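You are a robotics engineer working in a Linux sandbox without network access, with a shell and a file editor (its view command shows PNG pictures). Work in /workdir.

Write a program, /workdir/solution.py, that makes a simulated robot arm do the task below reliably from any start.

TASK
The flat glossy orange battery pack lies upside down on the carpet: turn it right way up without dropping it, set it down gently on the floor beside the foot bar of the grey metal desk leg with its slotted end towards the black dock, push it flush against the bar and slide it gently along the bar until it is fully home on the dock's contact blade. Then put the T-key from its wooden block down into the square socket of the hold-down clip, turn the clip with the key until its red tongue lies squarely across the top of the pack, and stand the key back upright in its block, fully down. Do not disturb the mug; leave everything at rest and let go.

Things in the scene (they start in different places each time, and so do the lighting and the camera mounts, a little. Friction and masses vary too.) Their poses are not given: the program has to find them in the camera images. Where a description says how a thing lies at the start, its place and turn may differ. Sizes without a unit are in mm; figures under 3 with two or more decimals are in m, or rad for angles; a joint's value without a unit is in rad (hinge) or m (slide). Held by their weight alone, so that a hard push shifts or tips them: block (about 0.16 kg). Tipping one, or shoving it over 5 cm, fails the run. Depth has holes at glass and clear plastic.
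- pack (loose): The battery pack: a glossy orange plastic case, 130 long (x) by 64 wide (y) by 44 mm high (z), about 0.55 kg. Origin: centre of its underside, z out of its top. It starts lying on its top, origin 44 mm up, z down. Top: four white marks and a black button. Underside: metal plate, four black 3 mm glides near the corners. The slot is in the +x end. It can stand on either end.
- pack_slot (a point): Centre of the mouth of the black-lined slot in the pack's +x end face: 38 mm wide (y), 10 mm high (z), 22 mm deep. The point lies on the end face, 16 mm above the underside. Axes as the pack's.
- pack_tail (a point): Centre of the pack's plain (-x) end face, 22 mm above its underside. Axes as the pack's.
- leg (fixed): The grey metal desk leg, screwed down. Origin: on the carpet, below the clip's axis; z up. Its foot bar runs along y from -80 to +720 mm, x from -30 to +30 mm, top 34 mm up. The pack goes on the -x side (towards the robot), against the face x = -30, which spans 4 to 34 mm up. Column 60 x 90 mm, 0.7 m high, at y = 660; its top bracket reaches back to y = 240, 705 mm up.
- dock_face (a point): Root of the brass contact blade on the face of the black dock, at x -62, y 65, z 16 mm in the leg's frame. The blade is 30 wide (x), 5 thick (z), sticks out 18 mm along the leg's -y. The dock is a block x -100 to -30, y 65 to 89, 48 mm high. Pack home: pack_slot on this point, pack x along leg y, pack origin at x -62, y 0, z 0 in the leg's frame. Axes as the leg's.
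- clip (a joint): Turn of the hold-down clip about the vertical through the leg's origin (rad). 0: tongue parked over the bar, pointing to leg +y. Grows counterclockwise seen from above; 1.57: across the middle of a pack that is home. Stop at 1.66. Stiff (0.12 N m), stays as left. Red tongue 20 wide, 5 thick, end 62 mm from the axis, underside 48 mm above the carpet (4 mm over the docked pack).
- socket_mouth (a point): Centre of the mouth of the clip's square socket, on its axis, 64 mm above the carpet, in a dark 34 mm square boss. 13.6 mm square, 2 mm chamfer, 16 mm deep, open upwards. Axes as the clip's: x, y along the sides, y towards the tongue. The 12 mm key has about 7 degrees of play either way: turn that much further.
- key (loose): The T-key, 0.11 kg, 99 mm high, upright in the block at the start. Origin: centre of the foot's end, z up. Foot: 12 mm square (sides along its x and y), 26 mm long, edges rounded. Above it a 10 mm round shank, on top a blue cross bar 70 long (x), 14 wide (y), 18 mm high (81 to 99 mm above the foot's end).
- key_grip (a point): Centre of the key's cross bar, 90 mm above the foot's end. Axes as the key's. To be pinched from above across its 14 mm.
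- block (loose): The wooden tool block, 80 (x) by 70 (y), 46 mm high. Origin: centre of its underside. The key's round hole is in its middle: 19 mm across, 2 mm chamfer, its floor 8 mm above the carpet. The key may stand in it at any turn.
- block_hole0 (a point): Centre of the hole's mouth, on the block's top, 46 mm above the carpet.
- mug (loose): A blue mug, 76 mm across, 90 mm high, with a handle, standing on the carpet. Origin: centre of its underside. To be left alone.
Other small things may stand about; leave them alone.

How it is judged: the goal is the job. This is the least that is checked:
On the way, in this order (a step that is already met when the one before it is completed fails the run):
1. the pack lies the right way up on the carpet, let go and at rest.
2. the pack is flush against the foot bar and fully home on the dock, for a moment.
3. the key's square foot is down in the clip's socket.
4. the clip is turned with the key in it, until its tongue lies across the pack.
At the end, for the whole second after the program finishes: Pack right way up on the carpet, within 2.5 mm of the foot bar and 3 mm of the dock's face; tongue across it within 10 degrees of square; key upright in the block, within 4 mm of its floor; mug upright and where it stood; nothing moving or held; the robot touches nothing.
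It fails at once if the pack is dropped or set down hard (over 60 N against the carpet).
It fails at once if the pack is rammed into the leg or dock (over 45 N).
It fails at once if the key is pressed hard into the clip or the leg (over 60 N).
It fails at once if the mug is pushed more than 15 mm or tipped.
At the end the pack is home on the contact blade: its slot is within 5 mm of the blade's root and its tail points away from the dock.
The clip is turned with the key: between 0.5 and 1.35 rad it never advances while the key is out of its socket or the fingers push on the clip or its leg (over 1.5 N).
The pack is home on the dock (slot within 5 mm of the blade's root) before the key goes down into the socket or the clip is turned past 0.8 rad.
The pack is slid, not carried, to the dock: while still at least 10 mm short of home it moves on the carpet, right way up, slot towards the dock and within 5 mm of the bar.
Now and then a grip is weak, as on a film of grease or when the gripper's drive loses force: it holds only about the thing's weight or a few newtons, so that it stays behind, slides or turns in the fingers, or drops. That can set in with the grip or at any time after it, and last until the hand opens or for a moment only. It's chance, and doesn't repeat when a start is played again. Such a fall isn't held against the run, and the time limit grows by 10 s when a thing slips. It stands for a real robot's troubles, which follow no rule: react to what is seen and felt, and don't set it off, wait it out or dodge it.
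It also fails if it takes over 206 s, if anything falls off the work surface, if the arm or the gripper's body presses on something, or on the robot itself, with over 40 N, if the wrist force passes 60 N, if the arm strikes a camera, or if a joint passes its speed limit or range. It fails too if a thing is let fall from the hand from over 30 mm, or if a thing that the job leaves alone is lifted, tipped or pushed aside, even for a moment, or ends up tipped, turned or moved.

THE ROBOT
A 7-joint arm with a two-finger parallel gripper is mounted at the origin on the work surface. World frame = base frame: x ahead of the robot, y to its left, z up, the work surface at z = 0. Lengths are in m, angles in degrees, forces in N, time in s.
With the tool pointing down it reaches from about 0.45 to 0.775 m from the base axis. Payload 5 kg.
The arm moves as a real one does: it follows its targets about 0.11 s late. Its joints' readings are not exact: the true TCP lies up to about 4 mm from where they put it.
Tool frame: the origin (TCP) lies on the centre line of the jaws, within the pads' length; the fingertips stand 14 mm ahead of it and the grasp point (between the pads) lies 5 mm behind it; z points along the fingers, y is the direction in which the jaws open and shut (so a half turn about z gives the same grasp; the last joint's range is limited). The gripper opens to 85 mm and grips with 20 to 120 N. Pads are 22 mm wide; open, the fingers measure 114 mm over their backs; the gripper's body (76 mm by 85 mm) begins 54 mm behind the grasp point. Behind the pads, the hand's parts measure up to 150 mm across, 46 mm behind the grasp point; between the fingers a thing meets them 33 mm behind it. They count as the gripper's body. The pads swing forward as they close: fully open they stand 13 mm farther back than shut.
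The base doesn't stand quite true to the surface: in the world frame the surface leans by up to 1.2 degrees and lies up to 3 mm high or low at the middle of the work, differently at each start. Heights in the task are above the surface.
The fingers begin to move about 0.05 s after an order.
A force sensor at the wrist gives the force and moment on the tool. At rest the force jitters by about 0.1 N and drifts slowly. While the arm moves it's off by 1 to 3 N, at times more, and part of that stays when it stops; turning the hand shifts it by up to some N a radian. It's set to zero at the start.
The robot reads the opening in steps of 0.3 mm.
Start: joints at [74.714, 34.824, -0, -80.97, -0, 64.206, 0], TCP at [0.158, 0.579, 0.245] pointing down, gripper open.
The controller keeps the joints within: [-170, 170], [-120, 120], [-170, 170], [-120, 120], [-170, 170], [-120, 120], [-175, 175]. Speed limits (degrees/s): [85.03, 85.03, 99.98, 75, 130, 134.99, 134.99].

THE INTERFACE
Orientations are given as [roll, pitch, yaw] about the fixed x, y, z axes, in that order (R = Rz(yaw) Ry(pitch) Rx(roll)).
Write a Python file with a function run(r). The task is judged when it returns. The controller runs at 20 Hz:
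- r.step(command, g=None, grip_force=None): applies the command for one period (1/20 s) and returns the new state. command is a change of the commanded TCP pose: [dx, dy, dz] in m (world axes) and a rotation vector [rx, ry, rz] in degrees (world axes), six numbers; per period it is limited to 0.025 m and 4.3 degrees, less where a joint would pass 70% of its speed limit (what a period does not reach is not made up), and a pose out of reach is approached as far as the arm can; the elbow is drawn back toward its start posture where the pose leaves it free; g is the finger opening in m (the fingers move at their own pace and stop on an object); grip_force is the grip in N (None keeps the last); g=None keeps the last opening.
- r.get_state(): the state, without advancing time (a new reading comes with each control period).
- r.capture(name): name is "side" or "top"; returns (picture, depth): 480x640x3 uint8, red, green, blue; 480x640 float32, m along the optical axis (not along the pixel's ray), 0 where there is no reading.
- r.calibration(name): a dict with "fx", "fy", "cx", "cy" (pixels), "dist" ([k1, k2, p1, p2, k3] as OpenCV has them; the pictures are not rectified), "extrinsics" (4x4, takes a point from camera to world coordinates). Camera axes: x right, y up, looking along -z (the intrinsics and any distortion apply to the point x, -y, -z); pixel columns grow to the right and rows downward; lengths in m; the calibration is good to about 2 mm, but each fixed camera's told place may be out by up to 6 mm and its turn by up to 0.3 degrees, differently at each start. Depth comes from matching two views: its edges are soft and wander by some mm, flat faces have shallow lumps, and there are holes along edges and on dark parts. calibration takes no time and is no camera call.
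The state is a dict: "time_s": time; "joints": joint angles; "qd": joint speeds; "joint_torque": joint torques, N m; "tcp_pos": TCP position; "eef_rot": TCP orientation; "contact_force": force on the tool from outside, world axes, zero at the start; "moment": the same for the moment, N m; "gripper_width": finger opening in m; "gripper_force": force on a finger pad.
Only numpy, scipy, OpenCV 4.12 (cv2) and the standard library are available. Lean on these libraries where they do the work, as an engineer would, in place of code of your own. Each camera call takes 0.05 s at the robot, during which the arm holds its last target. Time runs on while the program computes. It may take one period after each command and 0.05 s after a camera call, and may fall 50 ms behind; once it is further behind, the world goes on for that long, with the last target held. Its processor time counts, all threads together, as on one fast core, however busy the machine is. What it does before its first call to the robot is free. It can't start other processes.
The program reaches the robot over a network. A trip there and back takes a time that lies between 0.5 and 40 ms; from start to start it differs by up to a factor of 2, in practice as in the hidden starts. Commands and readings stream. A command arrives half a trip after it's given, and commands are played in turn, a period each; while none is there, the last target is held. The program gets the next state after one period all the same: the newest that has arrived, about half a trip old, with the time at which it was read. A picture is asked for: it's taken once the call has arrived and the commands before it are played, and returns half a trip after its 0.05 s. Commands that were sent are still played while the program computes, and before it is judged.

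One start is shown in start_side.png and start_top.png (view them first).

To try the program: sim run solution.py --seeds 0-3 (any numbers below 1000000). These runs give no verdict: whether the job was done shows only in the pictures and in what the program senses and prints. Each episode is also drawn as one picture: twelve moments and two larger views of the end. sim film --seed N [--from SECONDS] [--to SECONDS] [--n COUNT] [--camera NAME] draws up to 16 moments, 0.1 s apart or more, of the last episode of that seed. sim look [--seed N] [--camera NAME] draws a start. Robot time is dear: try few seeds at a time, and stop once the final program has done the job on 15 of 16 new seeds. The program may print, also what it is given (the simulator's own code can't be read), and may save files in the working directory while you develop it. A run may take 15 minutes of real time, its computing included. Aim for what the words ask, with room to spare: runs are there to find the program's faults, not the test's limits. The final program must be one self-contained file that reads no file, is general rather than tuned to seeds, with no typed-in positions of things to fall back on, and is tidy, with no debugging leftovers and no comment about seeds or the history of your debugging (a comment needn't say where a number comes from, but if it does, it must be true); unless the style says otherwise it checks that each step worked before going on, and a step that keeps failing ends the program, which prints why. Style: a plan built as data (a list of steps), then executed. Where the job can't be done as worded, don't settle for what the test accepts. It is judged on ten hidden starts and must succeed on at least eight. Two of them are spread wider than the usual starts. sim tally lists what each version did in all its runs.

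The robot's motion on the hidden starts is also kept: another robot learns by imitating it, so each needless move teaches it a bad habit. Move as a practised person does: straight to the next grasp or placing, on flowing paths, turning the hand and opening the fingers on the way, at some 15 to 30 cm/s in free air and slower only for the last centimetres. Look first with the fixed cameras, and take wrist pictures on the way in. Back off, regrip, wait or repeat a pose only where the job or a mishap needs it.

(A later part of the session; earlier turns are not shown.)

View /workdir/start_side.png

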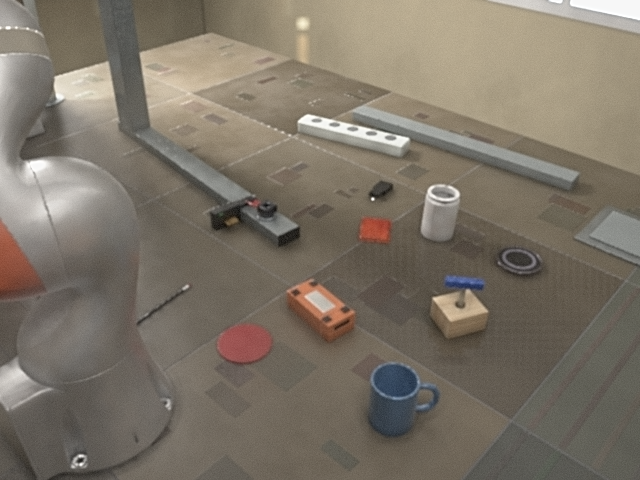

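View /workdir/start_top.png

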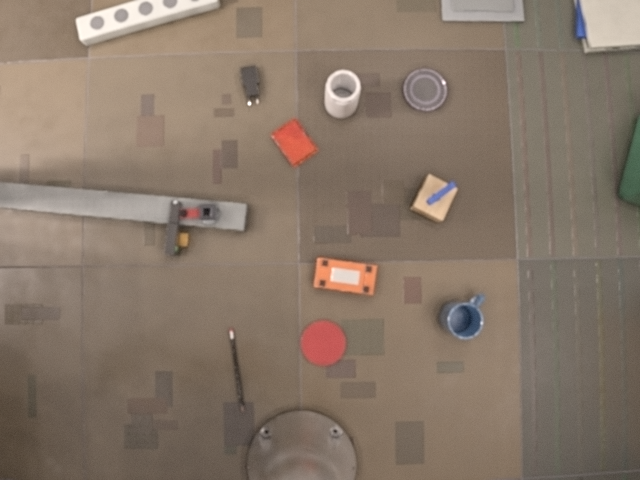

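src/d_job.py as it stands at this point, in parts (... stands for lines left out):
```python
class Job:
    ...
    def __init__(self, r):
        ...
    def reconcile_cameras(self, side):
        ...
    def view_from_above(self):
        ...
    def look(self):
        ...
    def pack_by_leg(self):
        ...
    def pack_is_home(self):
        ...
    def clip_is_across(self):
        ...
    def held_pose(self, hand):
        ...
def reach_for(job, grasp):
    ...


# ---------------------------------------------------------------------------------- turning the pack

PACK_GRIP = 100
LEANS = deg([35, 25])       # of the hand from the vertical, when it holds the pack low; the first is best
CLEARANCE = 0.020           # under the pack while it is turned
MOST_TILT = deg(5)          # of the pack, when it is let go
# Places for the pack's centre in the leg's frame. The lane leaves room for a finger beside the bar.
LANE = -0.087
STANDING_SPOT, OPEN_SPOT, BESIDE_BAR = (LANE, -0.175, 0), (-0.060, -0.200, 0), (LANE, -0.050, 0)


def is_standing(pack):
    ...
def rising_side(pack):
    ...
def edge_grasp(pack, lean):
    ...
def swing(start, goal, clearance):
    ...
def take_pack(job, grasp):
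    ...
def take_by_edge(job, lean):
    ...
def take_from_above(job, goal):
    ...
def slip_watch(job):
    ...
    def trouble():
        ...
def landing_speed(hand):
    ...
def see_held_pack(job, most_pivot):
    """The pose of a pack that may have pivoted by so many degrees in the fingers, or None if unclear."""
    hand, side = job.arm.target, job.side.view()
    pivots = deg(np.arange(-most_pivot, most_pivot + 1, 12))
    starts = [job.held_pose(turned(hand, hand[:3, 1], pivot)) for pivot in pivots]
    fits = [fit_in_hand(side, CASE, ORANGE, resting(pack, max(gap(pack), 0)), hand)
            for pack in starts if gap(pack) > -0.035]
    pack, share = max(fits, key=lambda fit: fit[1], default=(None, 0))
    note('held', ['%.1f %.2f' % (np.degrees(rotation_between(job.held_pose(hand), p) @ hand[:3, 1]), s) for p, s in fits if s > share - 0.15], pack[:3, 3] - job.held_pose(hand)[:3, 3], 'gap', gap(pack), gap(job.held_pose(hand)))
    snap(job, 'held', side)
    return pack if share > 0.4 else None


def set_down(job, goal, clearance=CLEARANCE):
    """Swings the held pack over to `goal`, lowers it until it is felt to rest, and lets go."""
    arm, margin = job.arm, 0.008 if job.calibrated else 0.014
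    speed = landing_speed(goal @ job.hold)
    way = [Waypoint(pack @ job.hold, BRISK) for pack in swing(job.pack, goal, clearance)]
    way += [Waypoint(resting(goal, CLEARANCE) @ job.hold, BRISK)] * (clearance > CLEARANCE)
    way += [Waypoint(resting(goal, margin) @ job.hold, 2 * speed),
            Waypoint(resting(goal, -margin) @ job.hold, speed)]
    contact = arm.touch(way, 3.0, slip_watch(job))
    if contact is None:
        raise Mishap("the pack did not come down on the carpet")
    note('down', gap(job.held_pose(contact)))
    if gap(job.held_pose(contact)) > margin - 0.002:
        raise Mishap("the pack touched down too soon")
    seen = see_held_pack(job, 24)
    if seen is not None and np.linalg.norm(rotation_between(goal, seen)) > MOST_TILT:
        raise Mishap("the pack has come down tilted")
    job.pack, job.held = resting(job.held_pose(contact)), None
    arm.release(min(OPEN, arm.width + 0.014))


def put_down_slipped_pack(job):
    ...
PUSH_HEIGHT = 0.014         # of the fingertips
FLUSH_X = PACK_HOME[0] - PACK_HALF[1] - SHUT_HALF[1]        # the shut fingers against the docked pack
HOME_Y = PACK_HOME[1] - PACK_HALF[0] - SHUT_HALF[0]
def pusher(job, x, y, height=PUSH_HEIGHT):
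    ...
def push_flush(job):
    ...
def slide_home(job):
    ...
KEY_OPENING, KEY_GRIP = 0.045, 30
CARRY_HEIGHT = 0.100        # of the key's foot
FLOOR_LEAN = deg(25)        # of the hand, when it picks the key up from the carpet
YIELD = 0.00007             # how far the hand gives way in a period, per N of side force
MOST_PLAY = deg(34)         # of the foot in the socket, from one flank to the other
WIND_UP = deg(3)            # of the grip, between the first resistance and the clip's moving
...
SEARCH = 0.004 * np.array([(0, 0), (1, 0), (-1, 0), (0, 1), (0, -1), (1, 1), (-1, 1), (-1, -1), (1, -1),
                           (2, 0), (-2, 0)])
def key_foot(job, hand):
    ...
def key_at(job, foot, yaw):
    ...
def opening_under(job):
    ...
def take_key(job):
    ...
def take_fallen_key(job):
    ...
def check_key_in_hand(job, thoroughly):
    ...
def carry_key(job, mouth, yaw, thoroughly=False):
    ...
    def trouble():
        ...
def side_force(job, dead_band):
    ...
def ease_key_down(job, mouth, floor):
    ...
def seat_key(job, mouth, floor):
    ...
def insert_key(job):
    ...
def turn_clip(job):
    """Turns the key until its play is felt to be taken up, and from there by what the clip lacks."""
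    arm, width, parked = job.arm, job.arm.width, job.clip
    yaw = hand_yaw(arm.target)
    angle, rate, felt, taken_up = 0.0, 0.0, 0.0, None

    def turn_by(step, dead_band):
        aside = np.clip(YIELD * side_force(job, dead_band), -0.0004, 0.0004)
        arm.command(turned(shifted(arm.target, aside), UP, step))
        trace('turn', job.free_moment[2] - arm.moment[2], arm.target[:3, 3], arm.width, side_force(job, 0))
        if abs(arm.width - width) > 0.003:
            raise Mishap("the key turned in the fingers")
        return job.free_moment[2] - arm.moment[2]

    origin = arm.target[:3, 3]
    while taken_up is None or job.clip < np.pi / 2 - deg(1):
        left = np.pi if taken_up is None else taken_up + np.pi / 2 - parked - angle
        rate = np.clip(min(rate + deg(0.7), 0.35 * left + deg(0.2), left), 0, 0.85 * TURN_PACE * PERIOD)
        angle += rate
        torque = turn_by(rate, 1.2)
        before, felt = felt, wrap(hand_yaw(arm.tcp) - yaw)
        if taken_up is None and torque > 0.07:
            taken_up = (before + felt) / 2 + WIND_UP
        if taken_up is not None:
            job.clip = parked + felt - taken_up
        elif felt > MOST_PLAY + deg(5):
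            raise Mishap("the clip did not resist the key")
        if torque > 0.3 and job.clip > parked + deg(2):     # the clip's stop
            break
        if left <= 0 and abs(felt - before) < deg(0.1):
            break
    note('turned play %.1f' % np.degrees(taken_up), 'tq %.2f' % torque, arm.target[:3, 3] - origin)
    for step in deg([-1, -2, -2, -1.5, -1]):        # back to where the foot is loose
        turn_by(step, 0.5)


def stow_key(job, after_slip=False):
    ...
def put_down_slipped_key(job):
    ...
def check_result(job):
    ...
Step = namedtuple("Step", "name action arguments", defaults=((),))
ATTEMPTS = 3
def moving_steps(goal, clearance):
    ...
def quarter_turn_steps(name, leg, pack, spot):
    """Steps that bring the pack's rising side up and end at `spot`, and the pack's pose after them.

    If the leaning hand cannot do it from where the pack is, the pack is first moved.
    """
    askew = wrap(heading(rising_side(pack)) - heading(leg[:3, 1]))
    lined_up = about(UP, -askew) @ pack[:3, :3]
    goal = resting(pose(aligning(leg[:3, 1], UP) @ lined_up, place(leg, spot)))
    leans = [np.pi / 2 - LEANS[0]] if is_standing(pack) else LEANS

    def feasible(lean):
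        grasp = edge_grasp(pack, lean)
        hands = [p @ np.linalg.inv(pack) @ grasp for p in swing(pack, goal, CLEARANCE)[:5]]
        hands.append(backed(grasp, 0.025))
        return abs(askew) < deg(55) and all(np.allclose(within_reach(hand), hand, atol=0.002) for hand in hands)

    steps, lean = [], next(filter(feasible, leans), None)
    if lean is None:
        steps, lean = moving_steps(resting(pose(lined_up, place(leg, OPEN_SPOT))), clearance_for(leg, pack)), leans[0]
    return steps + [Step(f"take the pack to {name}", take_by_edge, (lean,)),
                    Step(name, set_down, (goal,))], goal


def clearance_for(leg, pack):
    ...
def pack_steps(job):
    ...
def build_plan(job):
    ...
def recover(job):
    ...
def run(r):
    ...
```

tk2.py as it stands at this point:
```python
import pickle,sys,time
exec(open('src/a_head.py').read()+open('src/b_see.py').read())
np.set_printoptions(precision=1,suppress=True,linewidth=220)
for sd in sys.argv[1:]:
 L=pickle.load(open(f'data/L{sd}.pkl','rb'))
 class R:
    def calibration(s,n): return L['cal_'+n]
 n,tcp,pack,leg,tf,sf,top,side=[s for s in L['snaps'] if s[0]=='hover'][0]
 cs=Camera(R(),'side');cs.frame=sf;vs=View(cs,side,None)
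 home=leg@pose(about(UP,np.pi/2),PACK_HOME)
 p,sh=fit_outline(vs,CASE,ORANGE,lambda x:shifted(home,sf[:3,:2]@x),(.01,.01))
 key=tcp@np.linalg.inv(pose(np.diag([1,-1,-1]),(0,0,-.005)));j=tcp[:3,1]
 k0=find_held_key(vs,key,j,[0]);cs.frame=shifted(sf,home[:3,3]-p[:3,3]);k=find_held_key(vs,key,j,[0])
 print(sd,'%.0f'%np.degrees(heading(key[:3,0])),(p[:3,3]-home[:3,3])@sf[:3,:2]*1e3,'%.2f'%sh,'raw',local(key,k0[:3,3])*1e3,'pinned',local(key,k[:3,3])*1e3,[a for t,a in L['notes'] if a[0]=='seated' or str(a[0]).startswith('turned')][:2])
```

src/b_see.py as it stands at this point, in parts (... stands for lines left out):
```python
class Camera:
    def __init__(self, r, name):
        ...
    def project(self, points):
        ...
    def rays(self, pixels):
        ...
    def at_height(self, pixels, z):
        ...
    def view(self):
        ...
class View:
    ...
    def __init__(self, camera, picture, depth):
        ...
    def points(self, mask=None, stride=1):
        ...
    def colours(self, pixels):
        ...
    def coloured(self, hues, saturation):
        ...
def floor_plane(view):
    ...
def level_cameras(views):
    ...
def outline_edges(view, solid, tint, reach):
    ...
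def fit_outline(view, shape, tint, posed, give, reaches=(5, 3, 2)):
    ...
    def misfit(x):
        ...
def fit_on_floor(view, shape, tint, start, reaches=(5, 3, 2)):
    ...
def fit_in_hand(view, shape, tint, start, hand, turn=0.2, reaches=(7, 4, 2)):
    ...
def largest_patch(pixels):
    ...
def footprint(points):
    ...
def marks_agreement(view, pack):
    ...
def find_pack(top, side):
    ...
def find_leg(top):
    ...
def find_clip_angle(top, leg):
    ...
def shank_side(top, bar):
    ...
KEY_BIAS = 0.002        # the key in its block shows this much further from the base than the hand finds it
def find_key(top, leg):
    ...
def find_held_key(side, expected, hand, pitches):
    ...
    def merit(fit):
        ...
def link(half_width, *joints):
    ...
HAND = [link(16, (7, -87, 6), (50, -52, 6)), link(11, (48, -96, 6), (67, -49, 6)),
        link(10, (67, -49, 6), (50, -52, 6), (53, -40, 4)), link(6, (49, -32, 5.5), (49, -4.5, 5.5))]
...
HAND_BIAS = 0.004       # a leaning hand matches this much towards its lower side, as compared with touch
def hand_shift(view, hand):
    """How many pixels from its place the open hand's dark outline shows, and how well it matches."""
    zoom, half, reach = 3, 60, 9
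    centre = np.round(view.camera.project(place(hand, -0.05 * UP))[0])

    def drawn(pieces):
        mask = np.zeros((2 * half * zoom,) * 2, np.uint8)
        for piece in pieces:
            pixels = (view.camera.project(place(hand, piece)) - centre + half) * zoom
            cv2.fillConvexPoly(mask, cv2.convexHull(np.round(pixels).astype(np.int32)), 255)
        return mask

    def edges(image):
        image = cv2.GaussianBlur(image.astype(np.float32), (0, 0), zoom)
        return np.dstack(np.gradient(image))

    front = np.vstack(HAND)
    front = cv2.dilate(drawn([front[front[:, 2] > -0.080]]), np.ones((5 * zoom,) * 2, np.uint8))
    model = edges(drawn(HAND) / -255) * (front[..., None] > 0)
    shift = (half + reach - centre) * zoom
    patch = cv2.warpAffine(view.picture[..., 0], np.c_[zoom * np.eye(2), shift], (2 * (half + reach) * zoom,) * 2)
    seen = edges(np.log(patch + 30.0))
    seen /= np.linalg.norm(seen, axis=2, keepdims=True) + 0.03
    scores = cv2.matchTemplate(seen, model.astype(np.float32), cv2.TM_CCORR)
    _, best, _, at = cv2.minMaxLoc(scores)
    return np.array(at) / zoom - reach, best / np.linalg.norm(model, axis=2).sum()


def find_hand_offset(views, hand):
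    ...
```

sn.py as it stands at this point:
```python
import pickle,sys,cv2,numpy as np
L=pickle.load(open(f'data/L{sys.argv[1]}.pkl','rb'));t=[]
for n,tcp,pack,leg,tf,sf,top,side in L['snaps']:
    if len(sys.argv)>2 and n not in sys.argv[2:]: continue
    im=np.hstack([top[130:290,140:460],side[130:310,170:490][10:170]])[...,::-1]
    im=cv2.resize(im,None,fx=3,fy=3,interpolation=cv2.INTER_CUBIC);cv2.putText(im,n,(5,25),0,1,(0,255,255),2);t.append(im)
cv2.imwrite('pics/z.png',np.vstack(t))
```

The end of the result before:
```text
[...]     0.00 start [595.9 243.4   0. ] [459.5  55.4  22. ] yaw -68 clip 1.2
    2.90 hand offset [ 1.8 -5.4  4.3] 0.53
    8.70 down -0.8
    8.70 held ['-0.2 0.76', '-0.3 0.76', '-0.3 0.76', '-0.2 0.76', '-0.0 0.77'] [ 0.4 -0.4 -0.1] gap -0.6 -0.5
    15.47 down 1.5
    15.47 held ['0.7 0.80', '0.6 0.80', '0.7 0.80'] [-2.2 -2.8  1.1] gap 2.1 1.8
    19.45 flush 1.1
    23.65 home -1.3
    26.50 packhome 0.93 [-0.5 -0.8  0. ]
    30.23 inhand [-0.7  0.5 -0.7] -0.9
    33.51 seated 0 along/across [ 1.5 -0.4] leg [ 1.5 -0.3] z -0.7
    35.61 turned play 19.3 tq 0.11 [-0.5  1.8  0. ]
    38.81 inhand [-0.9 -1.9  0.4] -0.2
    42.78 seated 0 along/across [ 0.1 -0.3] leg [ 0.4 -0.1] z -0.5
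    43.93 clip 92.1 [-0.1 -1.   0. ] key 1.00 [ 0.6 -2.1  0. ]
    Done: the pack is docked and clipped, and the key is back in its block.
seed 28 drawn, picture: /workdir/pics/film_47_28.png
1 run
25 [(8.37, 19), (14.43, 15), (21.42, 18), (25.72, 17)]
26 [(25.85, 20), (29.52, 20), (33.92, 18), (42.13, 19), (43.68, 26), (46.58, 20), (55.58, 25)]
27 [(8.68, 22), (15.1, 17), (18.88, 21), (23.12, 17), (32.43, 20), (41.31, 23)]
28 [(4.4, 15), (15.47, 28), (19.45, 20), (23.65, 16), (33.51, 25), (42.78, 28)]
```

```bash
cd /workdir && python3 - <<'E'
p='src/d_job.py';s=open(p).read()
s=s.replace('''    if gap(job.held_pose(contact)) > margin - 0.002:
        raise Mishap("the pack touched down too soon")
    seen = see_held_pack(job, 24)
''','''    seen = see_held_pack(job, 24)
    if gap(job.held_pose(contact)) > margin + (-0.002 if seen is None else 0.002):
        raise Mishap("the pack touched down too soon")
''')
s=s.replace("return pack if share > 0.4 else None","return pack if share > 0.3 else None").replace("MOST_TILT = deg(5) ","MOST_TILT = deg(4) ")
s=s.replace('''    origin = arm.target[:3, 3]
''','').replace(", 'tq %.2f' % torque, arm.target[:3, 3] - origin)",", 'tq %.2f' % torque)")
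open(p,'w').write(s)
E
cat > build.py <<'E'
import re
s=''.join(open(f'src/{n}.py').read().rstrip('\n')+'\n\n\n' for n in ('a_head','b_see','c_arm','d_job'))
s=''.join(l for l in s.splitlines(True) if not re.match(r'\s*(note|trace|snap)\(',l))
s=re.sub(r'\n{4,}','\n\n\n',s).rstrip()+'\n'
open('solution.py','w').write(s)
E
python3 build.py; python3 -m pyflakes solution.py 2>&1 | head; awk 'length>110{print FILENAME":"NR": "length}' solution.py
python3 - <<'E'
import ast,re
s=open('/workdir/solution.py').read();t=ast.parse(s)
names=[n.id for n in ast.walk(t) if isinstance(n,ast.Name) and isinstance(n.ctx,ast.Store)]+[n.name for n in ast.walk(t) if isinstance(n,(ast.FunctionDef,ast.ClassDef))]+[n.attr for n in ast.walk(t) if isinstance(n,ast.Attribute) and isinstance(n.ctx,ast.Store)]
print([n for n in set(names) if len(re.findall(r'\b'+n+r'\b',s))<2])
E
sed -n '/what is known/,/docking the pack/p' solution.py
```

```text
solution.py:485: 114
solution.py:823: 111
solution.py:915: 113
solution.py:1312: 112
solution.py:1316: 118
[]
# ---------------------------------------------------------------------------------- what is known

class Job:
    """The arm, the cameras and what is known of the scene."""

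    def __init__(self, r):
        self.top, self.side = Camera(r, "top"), Camera(r, "side")
        top, side = self.top.view(), self.side.view()
        self.arm = Arm(r, level_cameras([top, side]))
        self.leg, self.pack = find_leg(top), find_pack(top, side)
        self.clip = find_clip_angle(top, self.leg)
        self.key, self.key_place = find_key(top, self.leg)
        self.reconcile_cameras(side)
        self.stowed_key = None      # the key's pose in its block, once the hand has taken it there
        self.held = None            # "pack" or "key"
        self.hold = None            # the hand's pose in the frame of what it holds
        self.free_moment = self.free_force = None       # the wrist's readings before a contact
        self.calibrated = False     # whether the arm's offset from the cameras has been measured

    def reconcile_cameras(self, side):
        """Both cameras are a little off. Where they disagree, they meet in between."""
        differences, weights = [np.zeros(3)], [0.01]
        for shape, tint, thing in ((CASE, ORANGE, self.pack), (CROSS_BAR, BLUE, self.key)):
            seen, share = fit_on_floor(side, shape, tint, thing, (6, 3, 2))
            differences.append(seen[:3, 3] - thing[:3, 3])
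            weights.append(share ** 3)
        difference = np.average(differences, axis=0, weights=weights)
        self.side.frame = shifted(self.side.frame, -0.6 * difference)
        self.top.frame, self.leg, self.pack, self.key = (
            shifted(frame, 0.4 * difference) for frame in (self.top.frame, self.leg, self.pack, self.key))

    def view_from_above(self):
        """A picture from the top camera, its slight sway taken out by where the foot bar shows."""
        top = self.top.view()
        leg, share = fit_on_floor(top, BAR_FACE, GREY, self.leg, (3, 2))
        if share > 0.4:
            self.top.frame = shifted(self.top.frame, self.leg[:3, 3] - leg[:3, 3])
        return top

    def look(self):
        top, side = self.view_from_above(), self.side.view()
        self.pack = find_pack(top, side)
        self.key, self.key_place = find_key(top, self.leg)
        if self.key_place != "socket":      # there it hides the tongue, and the felt angle stands
            self.clip = find_clip_angle(top, self.leg)

    def pack_by_leg(self):
        """The pack's centre in the leg's frame, and how far it is turned from pointing at the dock."""
        pack = np.linalg.inv(self.leg) @ self.pack
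        return pack[:3, 3], wrap(heading(pack[:3, 0]) - np.pi / 2)

    def pack_is_home(self):
        centre, askew = self.pack_by_leg()
        return (self.pack[2, 2] > 0.9 and abs(askew) < deg(4)
                and np.all((PACK_HOME - centre)[:2] < 0.0035) and np.linalg.norm(PACK_HOME - centre) < 0.01)

    def clip_is_across(self):
        return self.clip > deg(83)      # its stop keeps it from going too far

    def held_pose(self, hand):
        return hand @ np.linalg.inv(self.hold)


def reach_for(job, grasp):
    """Comes down on a grasp from above and ends along the fingers' direction.

    The first time, both cameras look at the hand on its way in, to measure the arm's offset from them.
    """
    arm, upward = job.arm, unit(UP - grasp[:3, 2])
    if is_close(arm.target, grasp):
        arm.move([Waypoint(grasp, NEAR)])
        return
    way = [Waypoint(backed(arm.target, 0.05), BRISK)] if arm.target[2, 3] < 0.15 else []
    way.append(Waypoint(shifted(grasp, 0.10 * upward), FAST, OPEN))
    if not job.calibrated:
        if grasp[2, 2] > -np.cos(deg(20)):
            way.append(Waypoint(shifted(grasp, 0.055 * upward), BRISK))
        else:       # pointing straight down, the hand would be hidden under the wrist
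            way[-1] = way[-1]._replace(pose=turned(shifted(grasp, 0.08 * UP), X, deg(-30)))
        arm.move(way)
        arm.hold(1)
        offset, way = find_hand_offset([job.top.view(), job.side.view()], arm.target), []
        job.calibrated = offset is not None
        if job.calibrated:
            arm.recalibrate(offset)
    speed = NEAR if job.calibrated else 0.02
    arm.move(way + [Waypoint(backed(grasp, 0.025 if job.calibrated else 0.04), BRISK), Waypoint(grasp, speed)])


# ---------------------------------------------------------------------------------- turning the pack

PACK_GRIP = 100
LEANS = deg([35, 25])       # of the hand from the vertical, when it holds the pack low; the first is best
CLEARANCE = 0.020           # under the pack while it is turned
MOST_TILT = deg(4)          # of the pack, when it is let go
# Places for the pack's centre in the leg's frame. The lane leaves room for a finger beside the bar.
LANE = -0.087
STANDING_SPOT, OPEN_SPOT, BESIDE_BAR = (LANE, -0.175, 0), (-0.060, -0.200, 0), (LANE, -0.050, 0)


def is_standing(pack):
    return abs(pack[2, 0]) > 0.5


def rising_side(pack):
    """The direction that the next quarter turn brings up: the tail first, and then the top."""
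    return pack[:3, 2] if is_standing(pack) else -pack[:3, 0]


def edge_grasp(pack, lean):
    """Pinches the upper edge on the rising side, with the hand leaning over it."""
    outward = rising_side(pack)
    inset, depth = (0.015, 0.024) if is_standing(pack) else (0.024, 0.017)
    point = (pack[:3, 3] + outward * (half_size(pack, outward) - inset)
             + UP * (half_size(pack, UP) - depth))
    return hand_pose(point, -outward * np.sin(lean) - UP * np.cos(lean), np.cross(outward, UP))


def swing(start, goal, clearance):
    """Poses that take the pack from start to goal, at an even gap above the carpet."""
    shift, turn = goal[:3, 3] - start[:3, 3], rotation_between(start, goal)
    return [resting(turned(shifted(start, share * shift), turn, share), clearance)
            for share in np.linspace(0, 1, 13)]


def take_pack(job, grasp):
    arm = job.arm
    job.free_moment, job.free_force = arm.moment, arm.steady_force()
    arm.grasp(2 * half_size(job.pack, grasp[:3, 1]), PACK_GRIP)
    job.held, job.hold = "pack", np.linalg.inv(job.pack) @ grasp


def take_by_edge(job, lean):
    arm, grasp = job.arm, edge_grasp(job.pack, lean)
    if (np.linalg.norm(arm.target[:3, 3] - grasp[:3, 3]) < 0.07 and arm.target[:3, 1] @ grasp[:3, 1] > 0.9
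            and not is_close(arm.target, grasp)):
        # The open fingers are still round the pack: they only swing over its top.
        arm.move([Waypoint(shifted(halfway(arm.target, grasp), 0.018 * UP), BRISK, OPEN),
                  Waypoint(grasp, BRISK)])
    else:
        reach_for(job, grasp)
    take_pack(job, grasp)


def take_from_above(job, goal):
    """Pinches the pack across its middle, with room in the wrist for the turn to `goal`."""
    pack = job.pack
    across = pack[:3, 1] if abs(pack[2, 1]) < 0.5 else pack[:3, 2]
    point = pack[:3, 3] + UP * (half_size(pack, UP) - 0.014)
    centre = job.pack_by_leg()[0]
    if centre[0] > LANE + 0.005 and not is_standing(pack):
        # No room for a finger beside the bar: take it by the part that is past the bar's end.
        lengthwise = pack[:3, 0] * np.sign(pack[:3, 0] @ job.leg[:3, 1])
        point -= lengthwise * np.clip(centre[1] - BAR_END + 0.022, 0, 0.05)
    turn = rotation_between(pack, goal)[2]
    best_yaw = heading(point) + np.clip(np.pi / 2 - abs(turn), 0, deg(60))      # halfway through the turn
    yaw = best_yaw + wrap(heading(across) + np.pi / 2 + turn / 2 - best_yaw, np.pi) - turn / 2
    grasp = hand_down(point, yaw)
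    reach_for(job, grasp)
    take_pack(job, grasp)


def slip_watch(job):
    """Watches the grip, and the wrist for the pack's weight hanging where it should."""
    arm, doubts = job.arm, deque([False] * 3, maxlen=3)
    start, width = arm.tcp, arm.width

    def trouble():
        pack = job.held_pose(arm.tcp)
        aloft = gap(pack) > 0.005
        if abs(arm.width - width) > 0.005:
            return "the pack slipped out of the fingers"
        if arm.grip_is_weak(0.75):
            return "the grip on the pack gave way"
        if aloft and arm.force[2] - job.free_force[2] > 4:
            return "the pack touched down too soon"
        expected = np.cross(pack[:3, 3] - backed(arm.tcp, SENSOR)[:3, 3], -PACK_WEIGHT * UP)
        # The pack's mass varies, and the sensor's zero shifts as the hand turns.
        allowed = 0.15 + 0.35 * np.linalg.norm(expected) + 0.2 * np.linalg.norm(rotation_between(start, arm.tcp))
        doubts.append(aloft and np.linalg.norm(arm.moment - job.free_moment - expected) > allowed)
        return all(doubts) and "the pack slips in the fingers"
    return trouble


def landing_speed(hand):
    """The speed for meeting the carpet. The arm is stiffest when the hand points straight down."""
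    return FEEL * (0.5 if hand[2, 2] < -np.cos(deg(25)) else 0.9)


def see_held_pack(job, most_pivot):
    """The pose of a pack that may have pivoted by so many degrees in the fingers, or None if unclear."""
    hand, side = job.arm.target, job.side.view()
    pivots = deg(np.arange(-most_pivot, most_pivot + 1, 12))
    starts = [job.held_pose(turned(hand, hand[:3, 1], pivot)) for pivot in pivots]
    fits = [fit_in_hand(side, CASE, ORANGE, resting(pack, max(gap(pack), 0)), hand)
            for pack in starts if gap(pack) > -0.035]
    pack, share = max(fits, key=lambda fit: fit[1], default=(None, 0))
    return pack if share > 0.3 else None


def set_down(job, goal, clearance=CLEARANCE):
    """Swings the held pack over to `goal`, lowers it until it is felt to rest, and lets go."""
    arm, margin = job.arm, 0.008 if job.calibrated else 0.014
    speed = landing_speed(goal @ job.hold)
    way = [Waypoint(pack @ job.hold, BRISK) for pack in swing(job.pack, goal, clearance)]
    way += [Waypoint(resting(goal, CLEARANCE) @ job.hold, BRISK)] * (clearance > CLEARANCE)
    way += [Waypoint(resting(goal, margin) @ job.hold, 2 * speed),
            Waypoint(resting(goal, -margin) @ job.hold, speed)]
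    contact = arm.touch(way, 3.0, slip_watch(job))
    if contact is None:
        raise Mishap("the pack did not come down on the carpet")
    seen = see_held_pack(job, 24)
    if gap(job.held_pose(contact)) > margin + (-0.002 if seen is None else 0.002):
        raise Mishap("the pack touched down too soon")
    if seen is not None and np.linalg.norm(rotation_between(goal, seen)) > MOST_TILT:
        raise Mishap("the pack has come down tilted")
    job.pack, job.held = resting(job.held_pose(contact)), None
    arm.release(min(OPEN, arm.width + 0.014))


def put_down_slipped_pack(job):
    """Finds how the pack now sits in the fingers, and sets it on the nearest face that it can."""
    arm = job.arm
    for attempt in range(3):
        seen = see_held_pack(job, 72)
        if seen is not None:
            job.hold = np.linalg.inv(seen) @ arm.target
        pack, jaws = job.held_pose(arm.target), arm.target[:3, 1]
        faces = [face for face in np.vstack([pack[:3, :3].T, -pack[:3, :3].T])
                 if abs(face @ jaws) < 0.5 and face[2] > -0.5]
        goals = [resting(pose(aligning(face, UP) @ pack[:3, :3], pack[:3, 3])) for face in faces]
        goal = min(goals, key=lambda g: np.linalg.norm(rotation_between(pack, g))
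                   + np.pi * ((g @ job.hold)[2, 2] > -np.cos(deg(68))))
        carried = gap(pack) > 0.008 or job.free_force[2] - arm.steady_force()[2] > PACK_WEIGHT / 3
        if np.linalg.norm(rotation_between(pack, goal)) > MOST_TILT:
            # It stays close to the carpet, in case the grip gives way again.
            way = [Waypoint(p @ job.hold, NEAR) for p in swing(pack, goal, 0.012)[1:]]
        elif carried and attempt == 0:
            way, goal = [Waypoint(arm.target)], pack
        else:
            return
        end = resting(goal, -0.020) @ job.hold
        arm.touch(way + [Waypoint(end, landing_speed(end))], 3.0)


# ---------------------------------------------------------------------------------- docking the pack
```

```bash
cd /workdir && python3 - <<'E'
def rep(p,*pairs):
    s=open(p).read()
    for a,b in pairs:
        assert a in s,a
        s=s.replace(a,b)
    open(p,'w').write(s)
rep('src/b_see.py',('''    patch = cv2.warpAffine(view.picture[..., 0], np.c_[zoom * np.eye(2), shift], (2 * (half + reach) * zoom,) * 2)
''','''    size = 2 * (half + reach) * zoom
    patch = cv2.warpAffine(view.picture[..., 0], np.c_[zoom * np.eye(2), shift], (size, size))
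'''))
rep('src/d_job.py',('''    arm.move(way + [Waypoint(backed(grasp, 0.025 if job.calibrated else 0.04), BRISK), Waypoint(grasp, speed)])
''','''    arm.move(way + [Waypoint(backed(grasp, stretch), BRISK), Waypoint(grasp, speed)])
'''),("    speed = NEAR if job.calibrated else 0.02\n","    stretch, speed = (0.025, NEAR) if job.calibrated else (0.040, 0.02)\n"),
('''        allowed = 0.15 + 0.35 * np.linalg.norm(expected) + 0.2 * np.linalg.norm(rotation_between(start, arm.tcp))
''','''        turn = np.linalg.norm(rotation_between(start, arm.tcp))
        allowed = 0.15 + 0.35 * np.linalg.norm(expected) + 0.2 * turn
'''),
('''        return abs(askew) < deg(55) and all(np.allclose(within_reach(hand), hand, atol=0.002) for hand in hands)
''','''        return abs(askew) < deg(55) and all(np.allclose(within_reach(h), h, atol=0.002) for h in hands)
'''),
('''        steps, lean = moving_steps(resting(pose(lined_up, place(leg, OPEN_SPOT))), clearance_for(leg, pack)), leans[0]
''','''        in_the_open = resting(pose(lined_up, place(leg, OPEN_SPOT)))
        steps, lean = moving_steps(in_the_open, clearance_for(leg, pack)), leans[0]
'''))
E
python3 build.py; awk 'length>110' solution.py; sim run solution.py --seeds 1000-1003
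```

```text
seed 1000: ran (44.68 s, 0.12 s of it while the program computed)
  peaks (forces smoothed over 0.04 s; joint_speed as a share of its limit): {'wrist_N': 23.08, 'joint_speed': 0.58}
  printed:
    Done: the pack is docked and clipped, and the key is back in its block.
seed 1001: ran (43.95 s, 0.13 s of it while the program computed)
  peaks (forces smoothed over 0.04 s; joint_speed as a share of its limit): {'wrist_N': 21.08, 'joint_speed': 0.58}
  printed:
    Done: the pack is docked and clipped, and the key is back in its block.
seed 1002: ran (49.51 s, 0.17 s of it while the program computed)
  peaks (forces smoothed over 0.04 s; joint_speed as a share of its limit): {'wrist_N': 25.49, 'joint_speed': 0.58}
  printed:
    'stand it on end' failed: the grip on the pack gave way.
    'lay it down' failed: the grip on the pack gave way.
    Done: the pack is docked and clipped, and the key is back in its block.
seed 1003: ran (44.52 s, 0.12 s of it while the program computed)
  peaks (forces smoothed over 0.04 s; joint_speed as a share of its limit): {'wrist_N': 20.08, 'joint_speed': 0.58}
  printed:
    Done: the pack is docked and clipped, and the key is back in its block.
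seed 1000 drawn, picture: /workdir/pics/film_51_1000.png
seed 1001 drawn, picture: /workdir/pics/film_51_1001.png
seed 1002 drawn, picture: /workdir/pics/film_51_1002.png
seed 1003 drawn, picture: /workdir/pics/film_51_1003.png
4 run
```

```bash
cd /workdir && sim run solution.py --seeds 1004-1007; cat > ends.py <<'E'
import sys,cv2,glob,numpy as np
T=[]
for s in sys.argv[1:]:
    im=cv2.imread(sorted(glob.glob(f'pics/film_*_{s}.png'),key=lambda f:int(f.split('_')[1]))[-1])[675:]
    a=cv2.resize(im[130:300,120:320],None,fx=2,fy=2,interpolation=cv2.INTER_CUBIC);b=im[110:450,770:1170]
    t=np.hstack([a,b]);cv2.putText(t,s,(4,20),0,.7,(0,255,255),2);T.append(t)
cv2.imwrite('pics/z.png',np.vstack([np.hstack(T[i:i+2]) for i in range(0,len(T),2)]))
E
python3 ends.py 100{0..7}; sim tally | tail -2
```

View /workdir/pics/z.png

```text
seed 1004: ran (50.5 s, 0.19 s of it while the program computed)
  peaks (forces smoothed over 0.04 s; joint_speed as a share of its limit): {'wrist_N': 28.26, 'joint_speed': 0.59}
  printed:
    Done: the pack is docked and clipped, and the key is back in its block.
seed 1005: ran (48.22 s, 0.17 s of it while the program computed)
  peaks (forces smoothed over 0.04 s; joint_speed as a share of its limit): {'wrist_N': 24.6, 'joint_speed': 0.58}
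  printed:
    Done: the pack is docked and clipped, and the key is back in its block.
seed 1006: ran (49.73 s, 0.44 s of it while the program computed)
  peaks (forces smoothed over 0.04 s; joint_speed as a share of its limit): {'wrist_N': 22.37, 'joint_speed': 0.6}
  printed:
    'lay it down' failed: the pack has come down tilted.
    Done: the pack is docked and clipped, and the key is back in its block.
seed 1007: ran (46.02 s, 0.15 s of it while the program computed)
  peaks (forces smoothed over 0.04 s; joint_speed as a share of its limit): {'wrist_N': 22.95, 'joint_speed': 0.59}
  printed:
    Done: the pack is docked and clipped, and the key is back in its block.
seed 1004 drawn, picture: /workdir/pics/film_55_1004.png
seed 1005 drawn, picture: /workdir/pics/film_55_1005.png
seed 1006 drawn, picture: /workdir/pics/film_55_1006.png
seed 1007 drawn, picture: /workdir/pics/film_55_1007.png
4 run
version 18, dev.py: 4 runs, on seeds 25-28; peak wrist force 26 N, highest fall 0 mm, largest shift of a thing to be left alone 0 mm
version 19, solution.py as it stands: 8 runs, on seeds 1000-1007; peak wrist force 28 N, highest fall 1 mm, largest shift of a thing to be left alone 0 mm
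```

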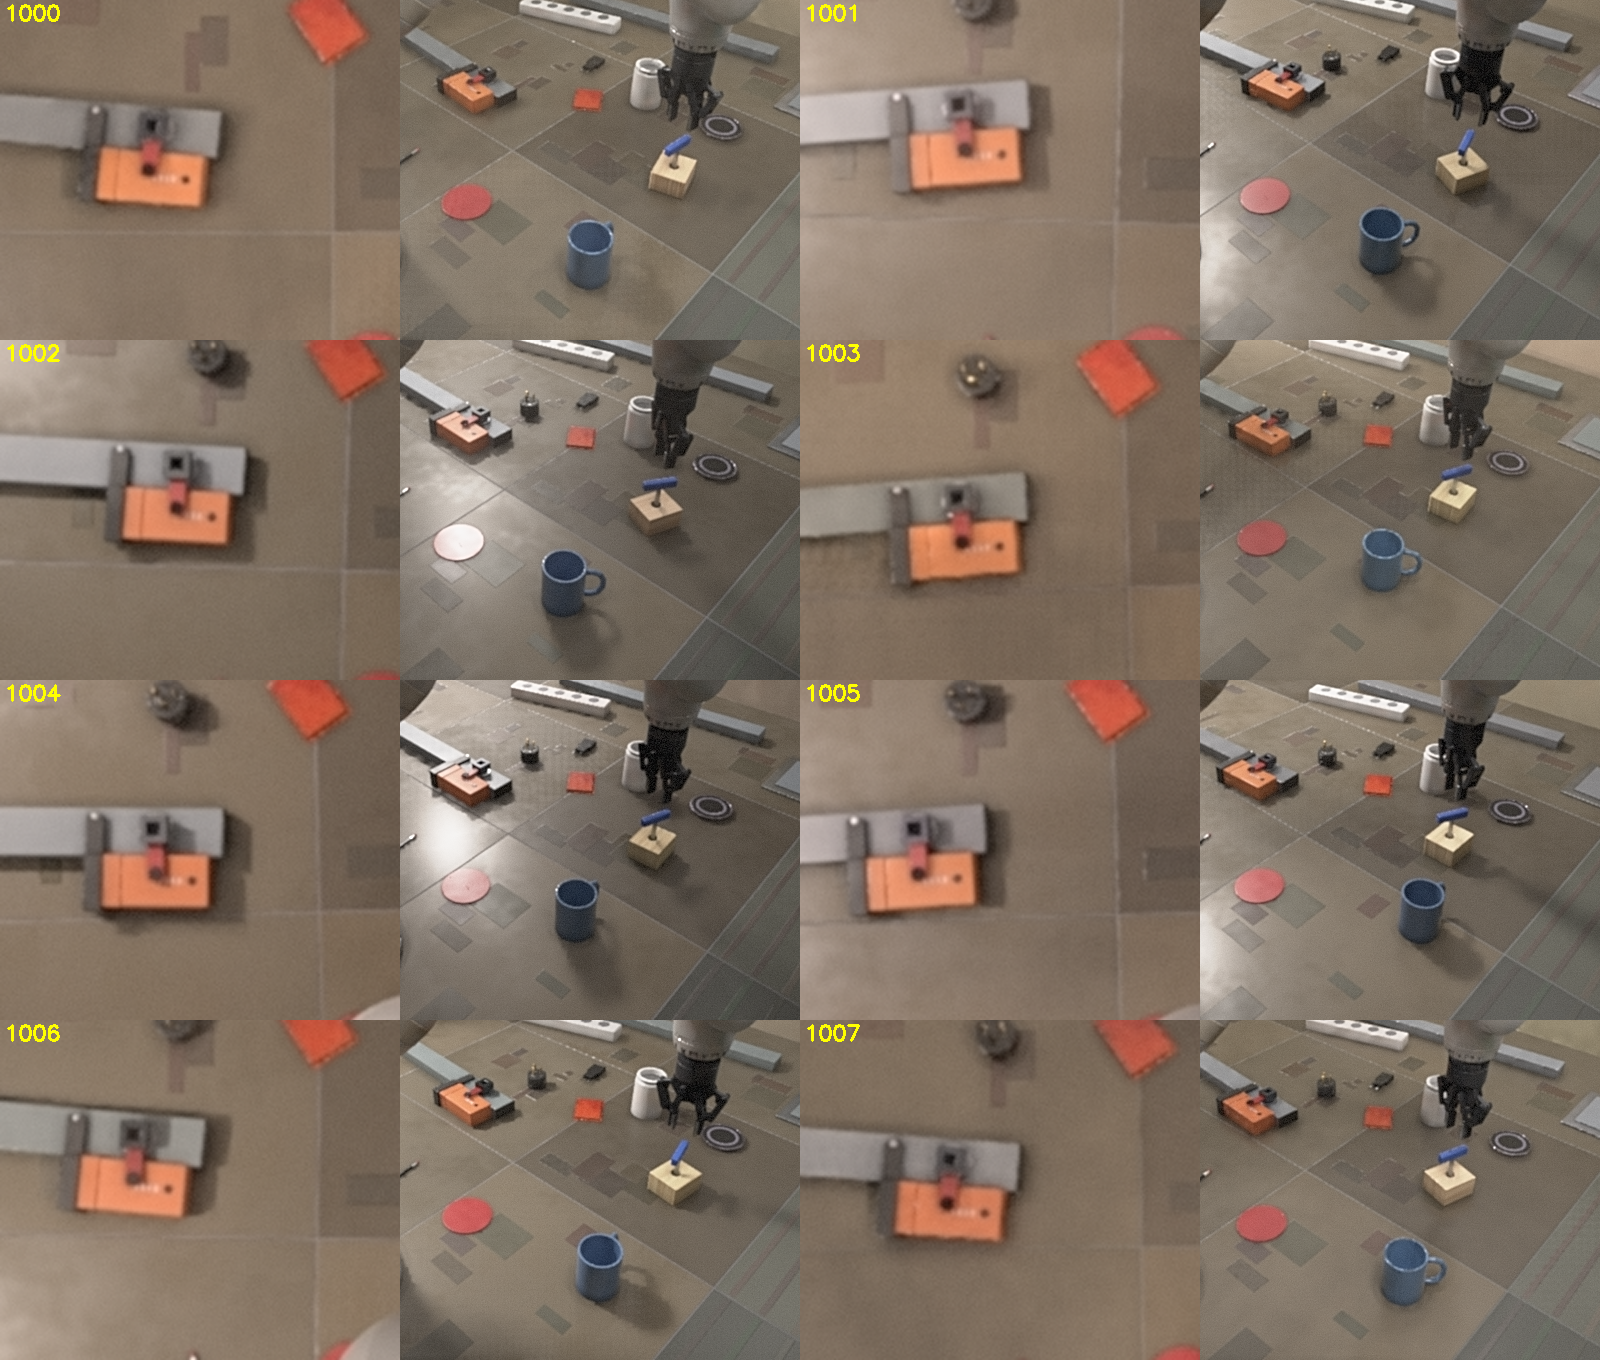

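```bash
cd /workdir && sim run solution.py --seeds 1008-1011 | grep -v drawn
```

```text
seed 1008: ran (45.17 s, 0.17 s of it while the program computed)
  peaks (forces smoothed over 0.04 s; joint_speed as a share of its limit): {'wrist_N': 19.62, 'joint_speed': 0.59}
  printed:
    Done: the pack is docked and clipped, and the key is back in its block.
seed 1009: ran (44.73 s, 0.12 s of it while the program computed)
  peaks (forces smoothed over 0.04 s; joint_speed as a share of its limit): {'wrist_N': 24.41, 'joint_speed': 0.58}
  printed:
    Done: the pack is docked and clipped, and the key is back in its block.
seed 1010: ran (44.79 s, 0.12 s of it while the program computed)
  peaks (forces smoothed over 0.04 s; joint_speed as a share of its limit): {'wrist_N': 21.78, 'joint_speed': 0.57}
  printed:
    Done: the pack is docked and clipped, and the key is back in its block.
seed 1011: ran (44.29 s, 0.11 s of it while the program computed)
  peaks (forces smoothed over 0.04 s; joint_speed as a share of its limit): {'wrist_N': 24.06, 'joint_speed': 0.58}
  printed:
    Done: the pack is docked and clipped, and the key is back in its block.
4 run
```

```bash
cd /workdir && sim run solution.py --seeds 1012-1015 | grep -v drawn; python3 ends.py 10{08..15}; sim tally | tail -1; grep -n -i "seed\|debug\|note(\|trace(\|snap(\|open(" solution.py; wc -l solution.py
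```

View /workdir/pics/z.png

```text
seed 1012: ran (43.68 s, 0.12 s of it while the program computed)
  peaks (forces smoothed over 0.04 s; joint_speed as a share of its limit): {'wrist_N': 24.71, 'joint_speed': 0.58}
  printed:
    Done: the pack is docked and clipped, and the key is back in its block.
seed 1013: ran (44.95 s, 0.18 s of it while the program computed)
  peaks (forces smoothed over 0.04 s; joint_speed as a share of its limit): {'wrist_N': 22.32, 'joint_speed': 0.58}
  printed:
    Done: the pack is docked and clipped, and the key is back in its block.
seed 1014: ran (45.53 s, 0.1 s of it while the program computed)
  peaks (forces smoothed over 0.04 s; joint_speed as a share of its limit): {'wrist_N': 22.26, 'joint_speed': 0.57}
  printed:
    Done: the pack is docked and clipped, and the key is back in its block.
seed 1015: ran (45.05 s, 0.16 s of it while the program computed)
  peaks (forces smoothed over 0.04 s; joint_speed as a share of its limit): {'wrist_N': 23.97, 'joint_speed': 0.58}
  printed:
    Done: the pack is docked and clipped, and the key is back in its block.
4 run
version 19, solution.py as it stands: 16 runs, on seeds 1000-1015; peak wrist force 28 N, highest fall 1 mm, largest shift of a thing to be left alone 0 mm
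1409 solution.py
```

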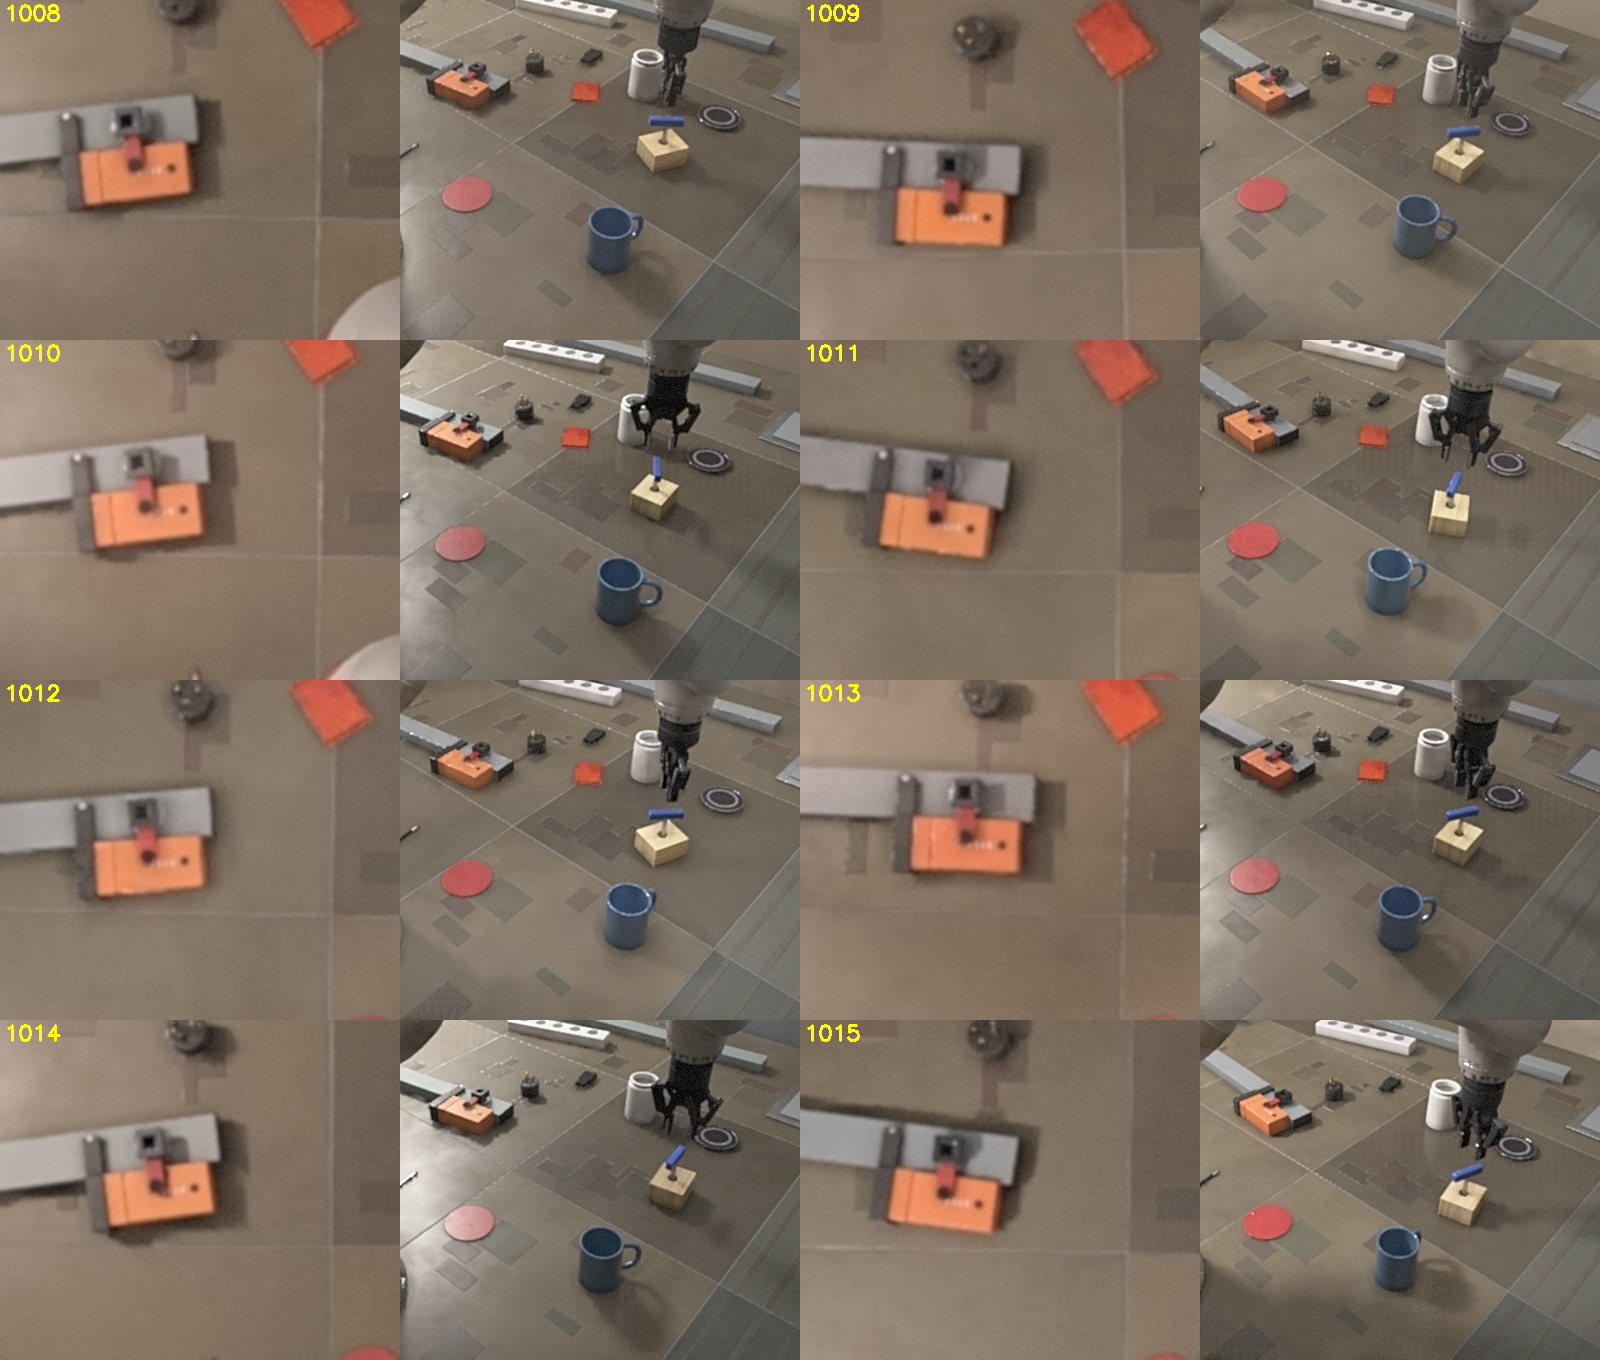

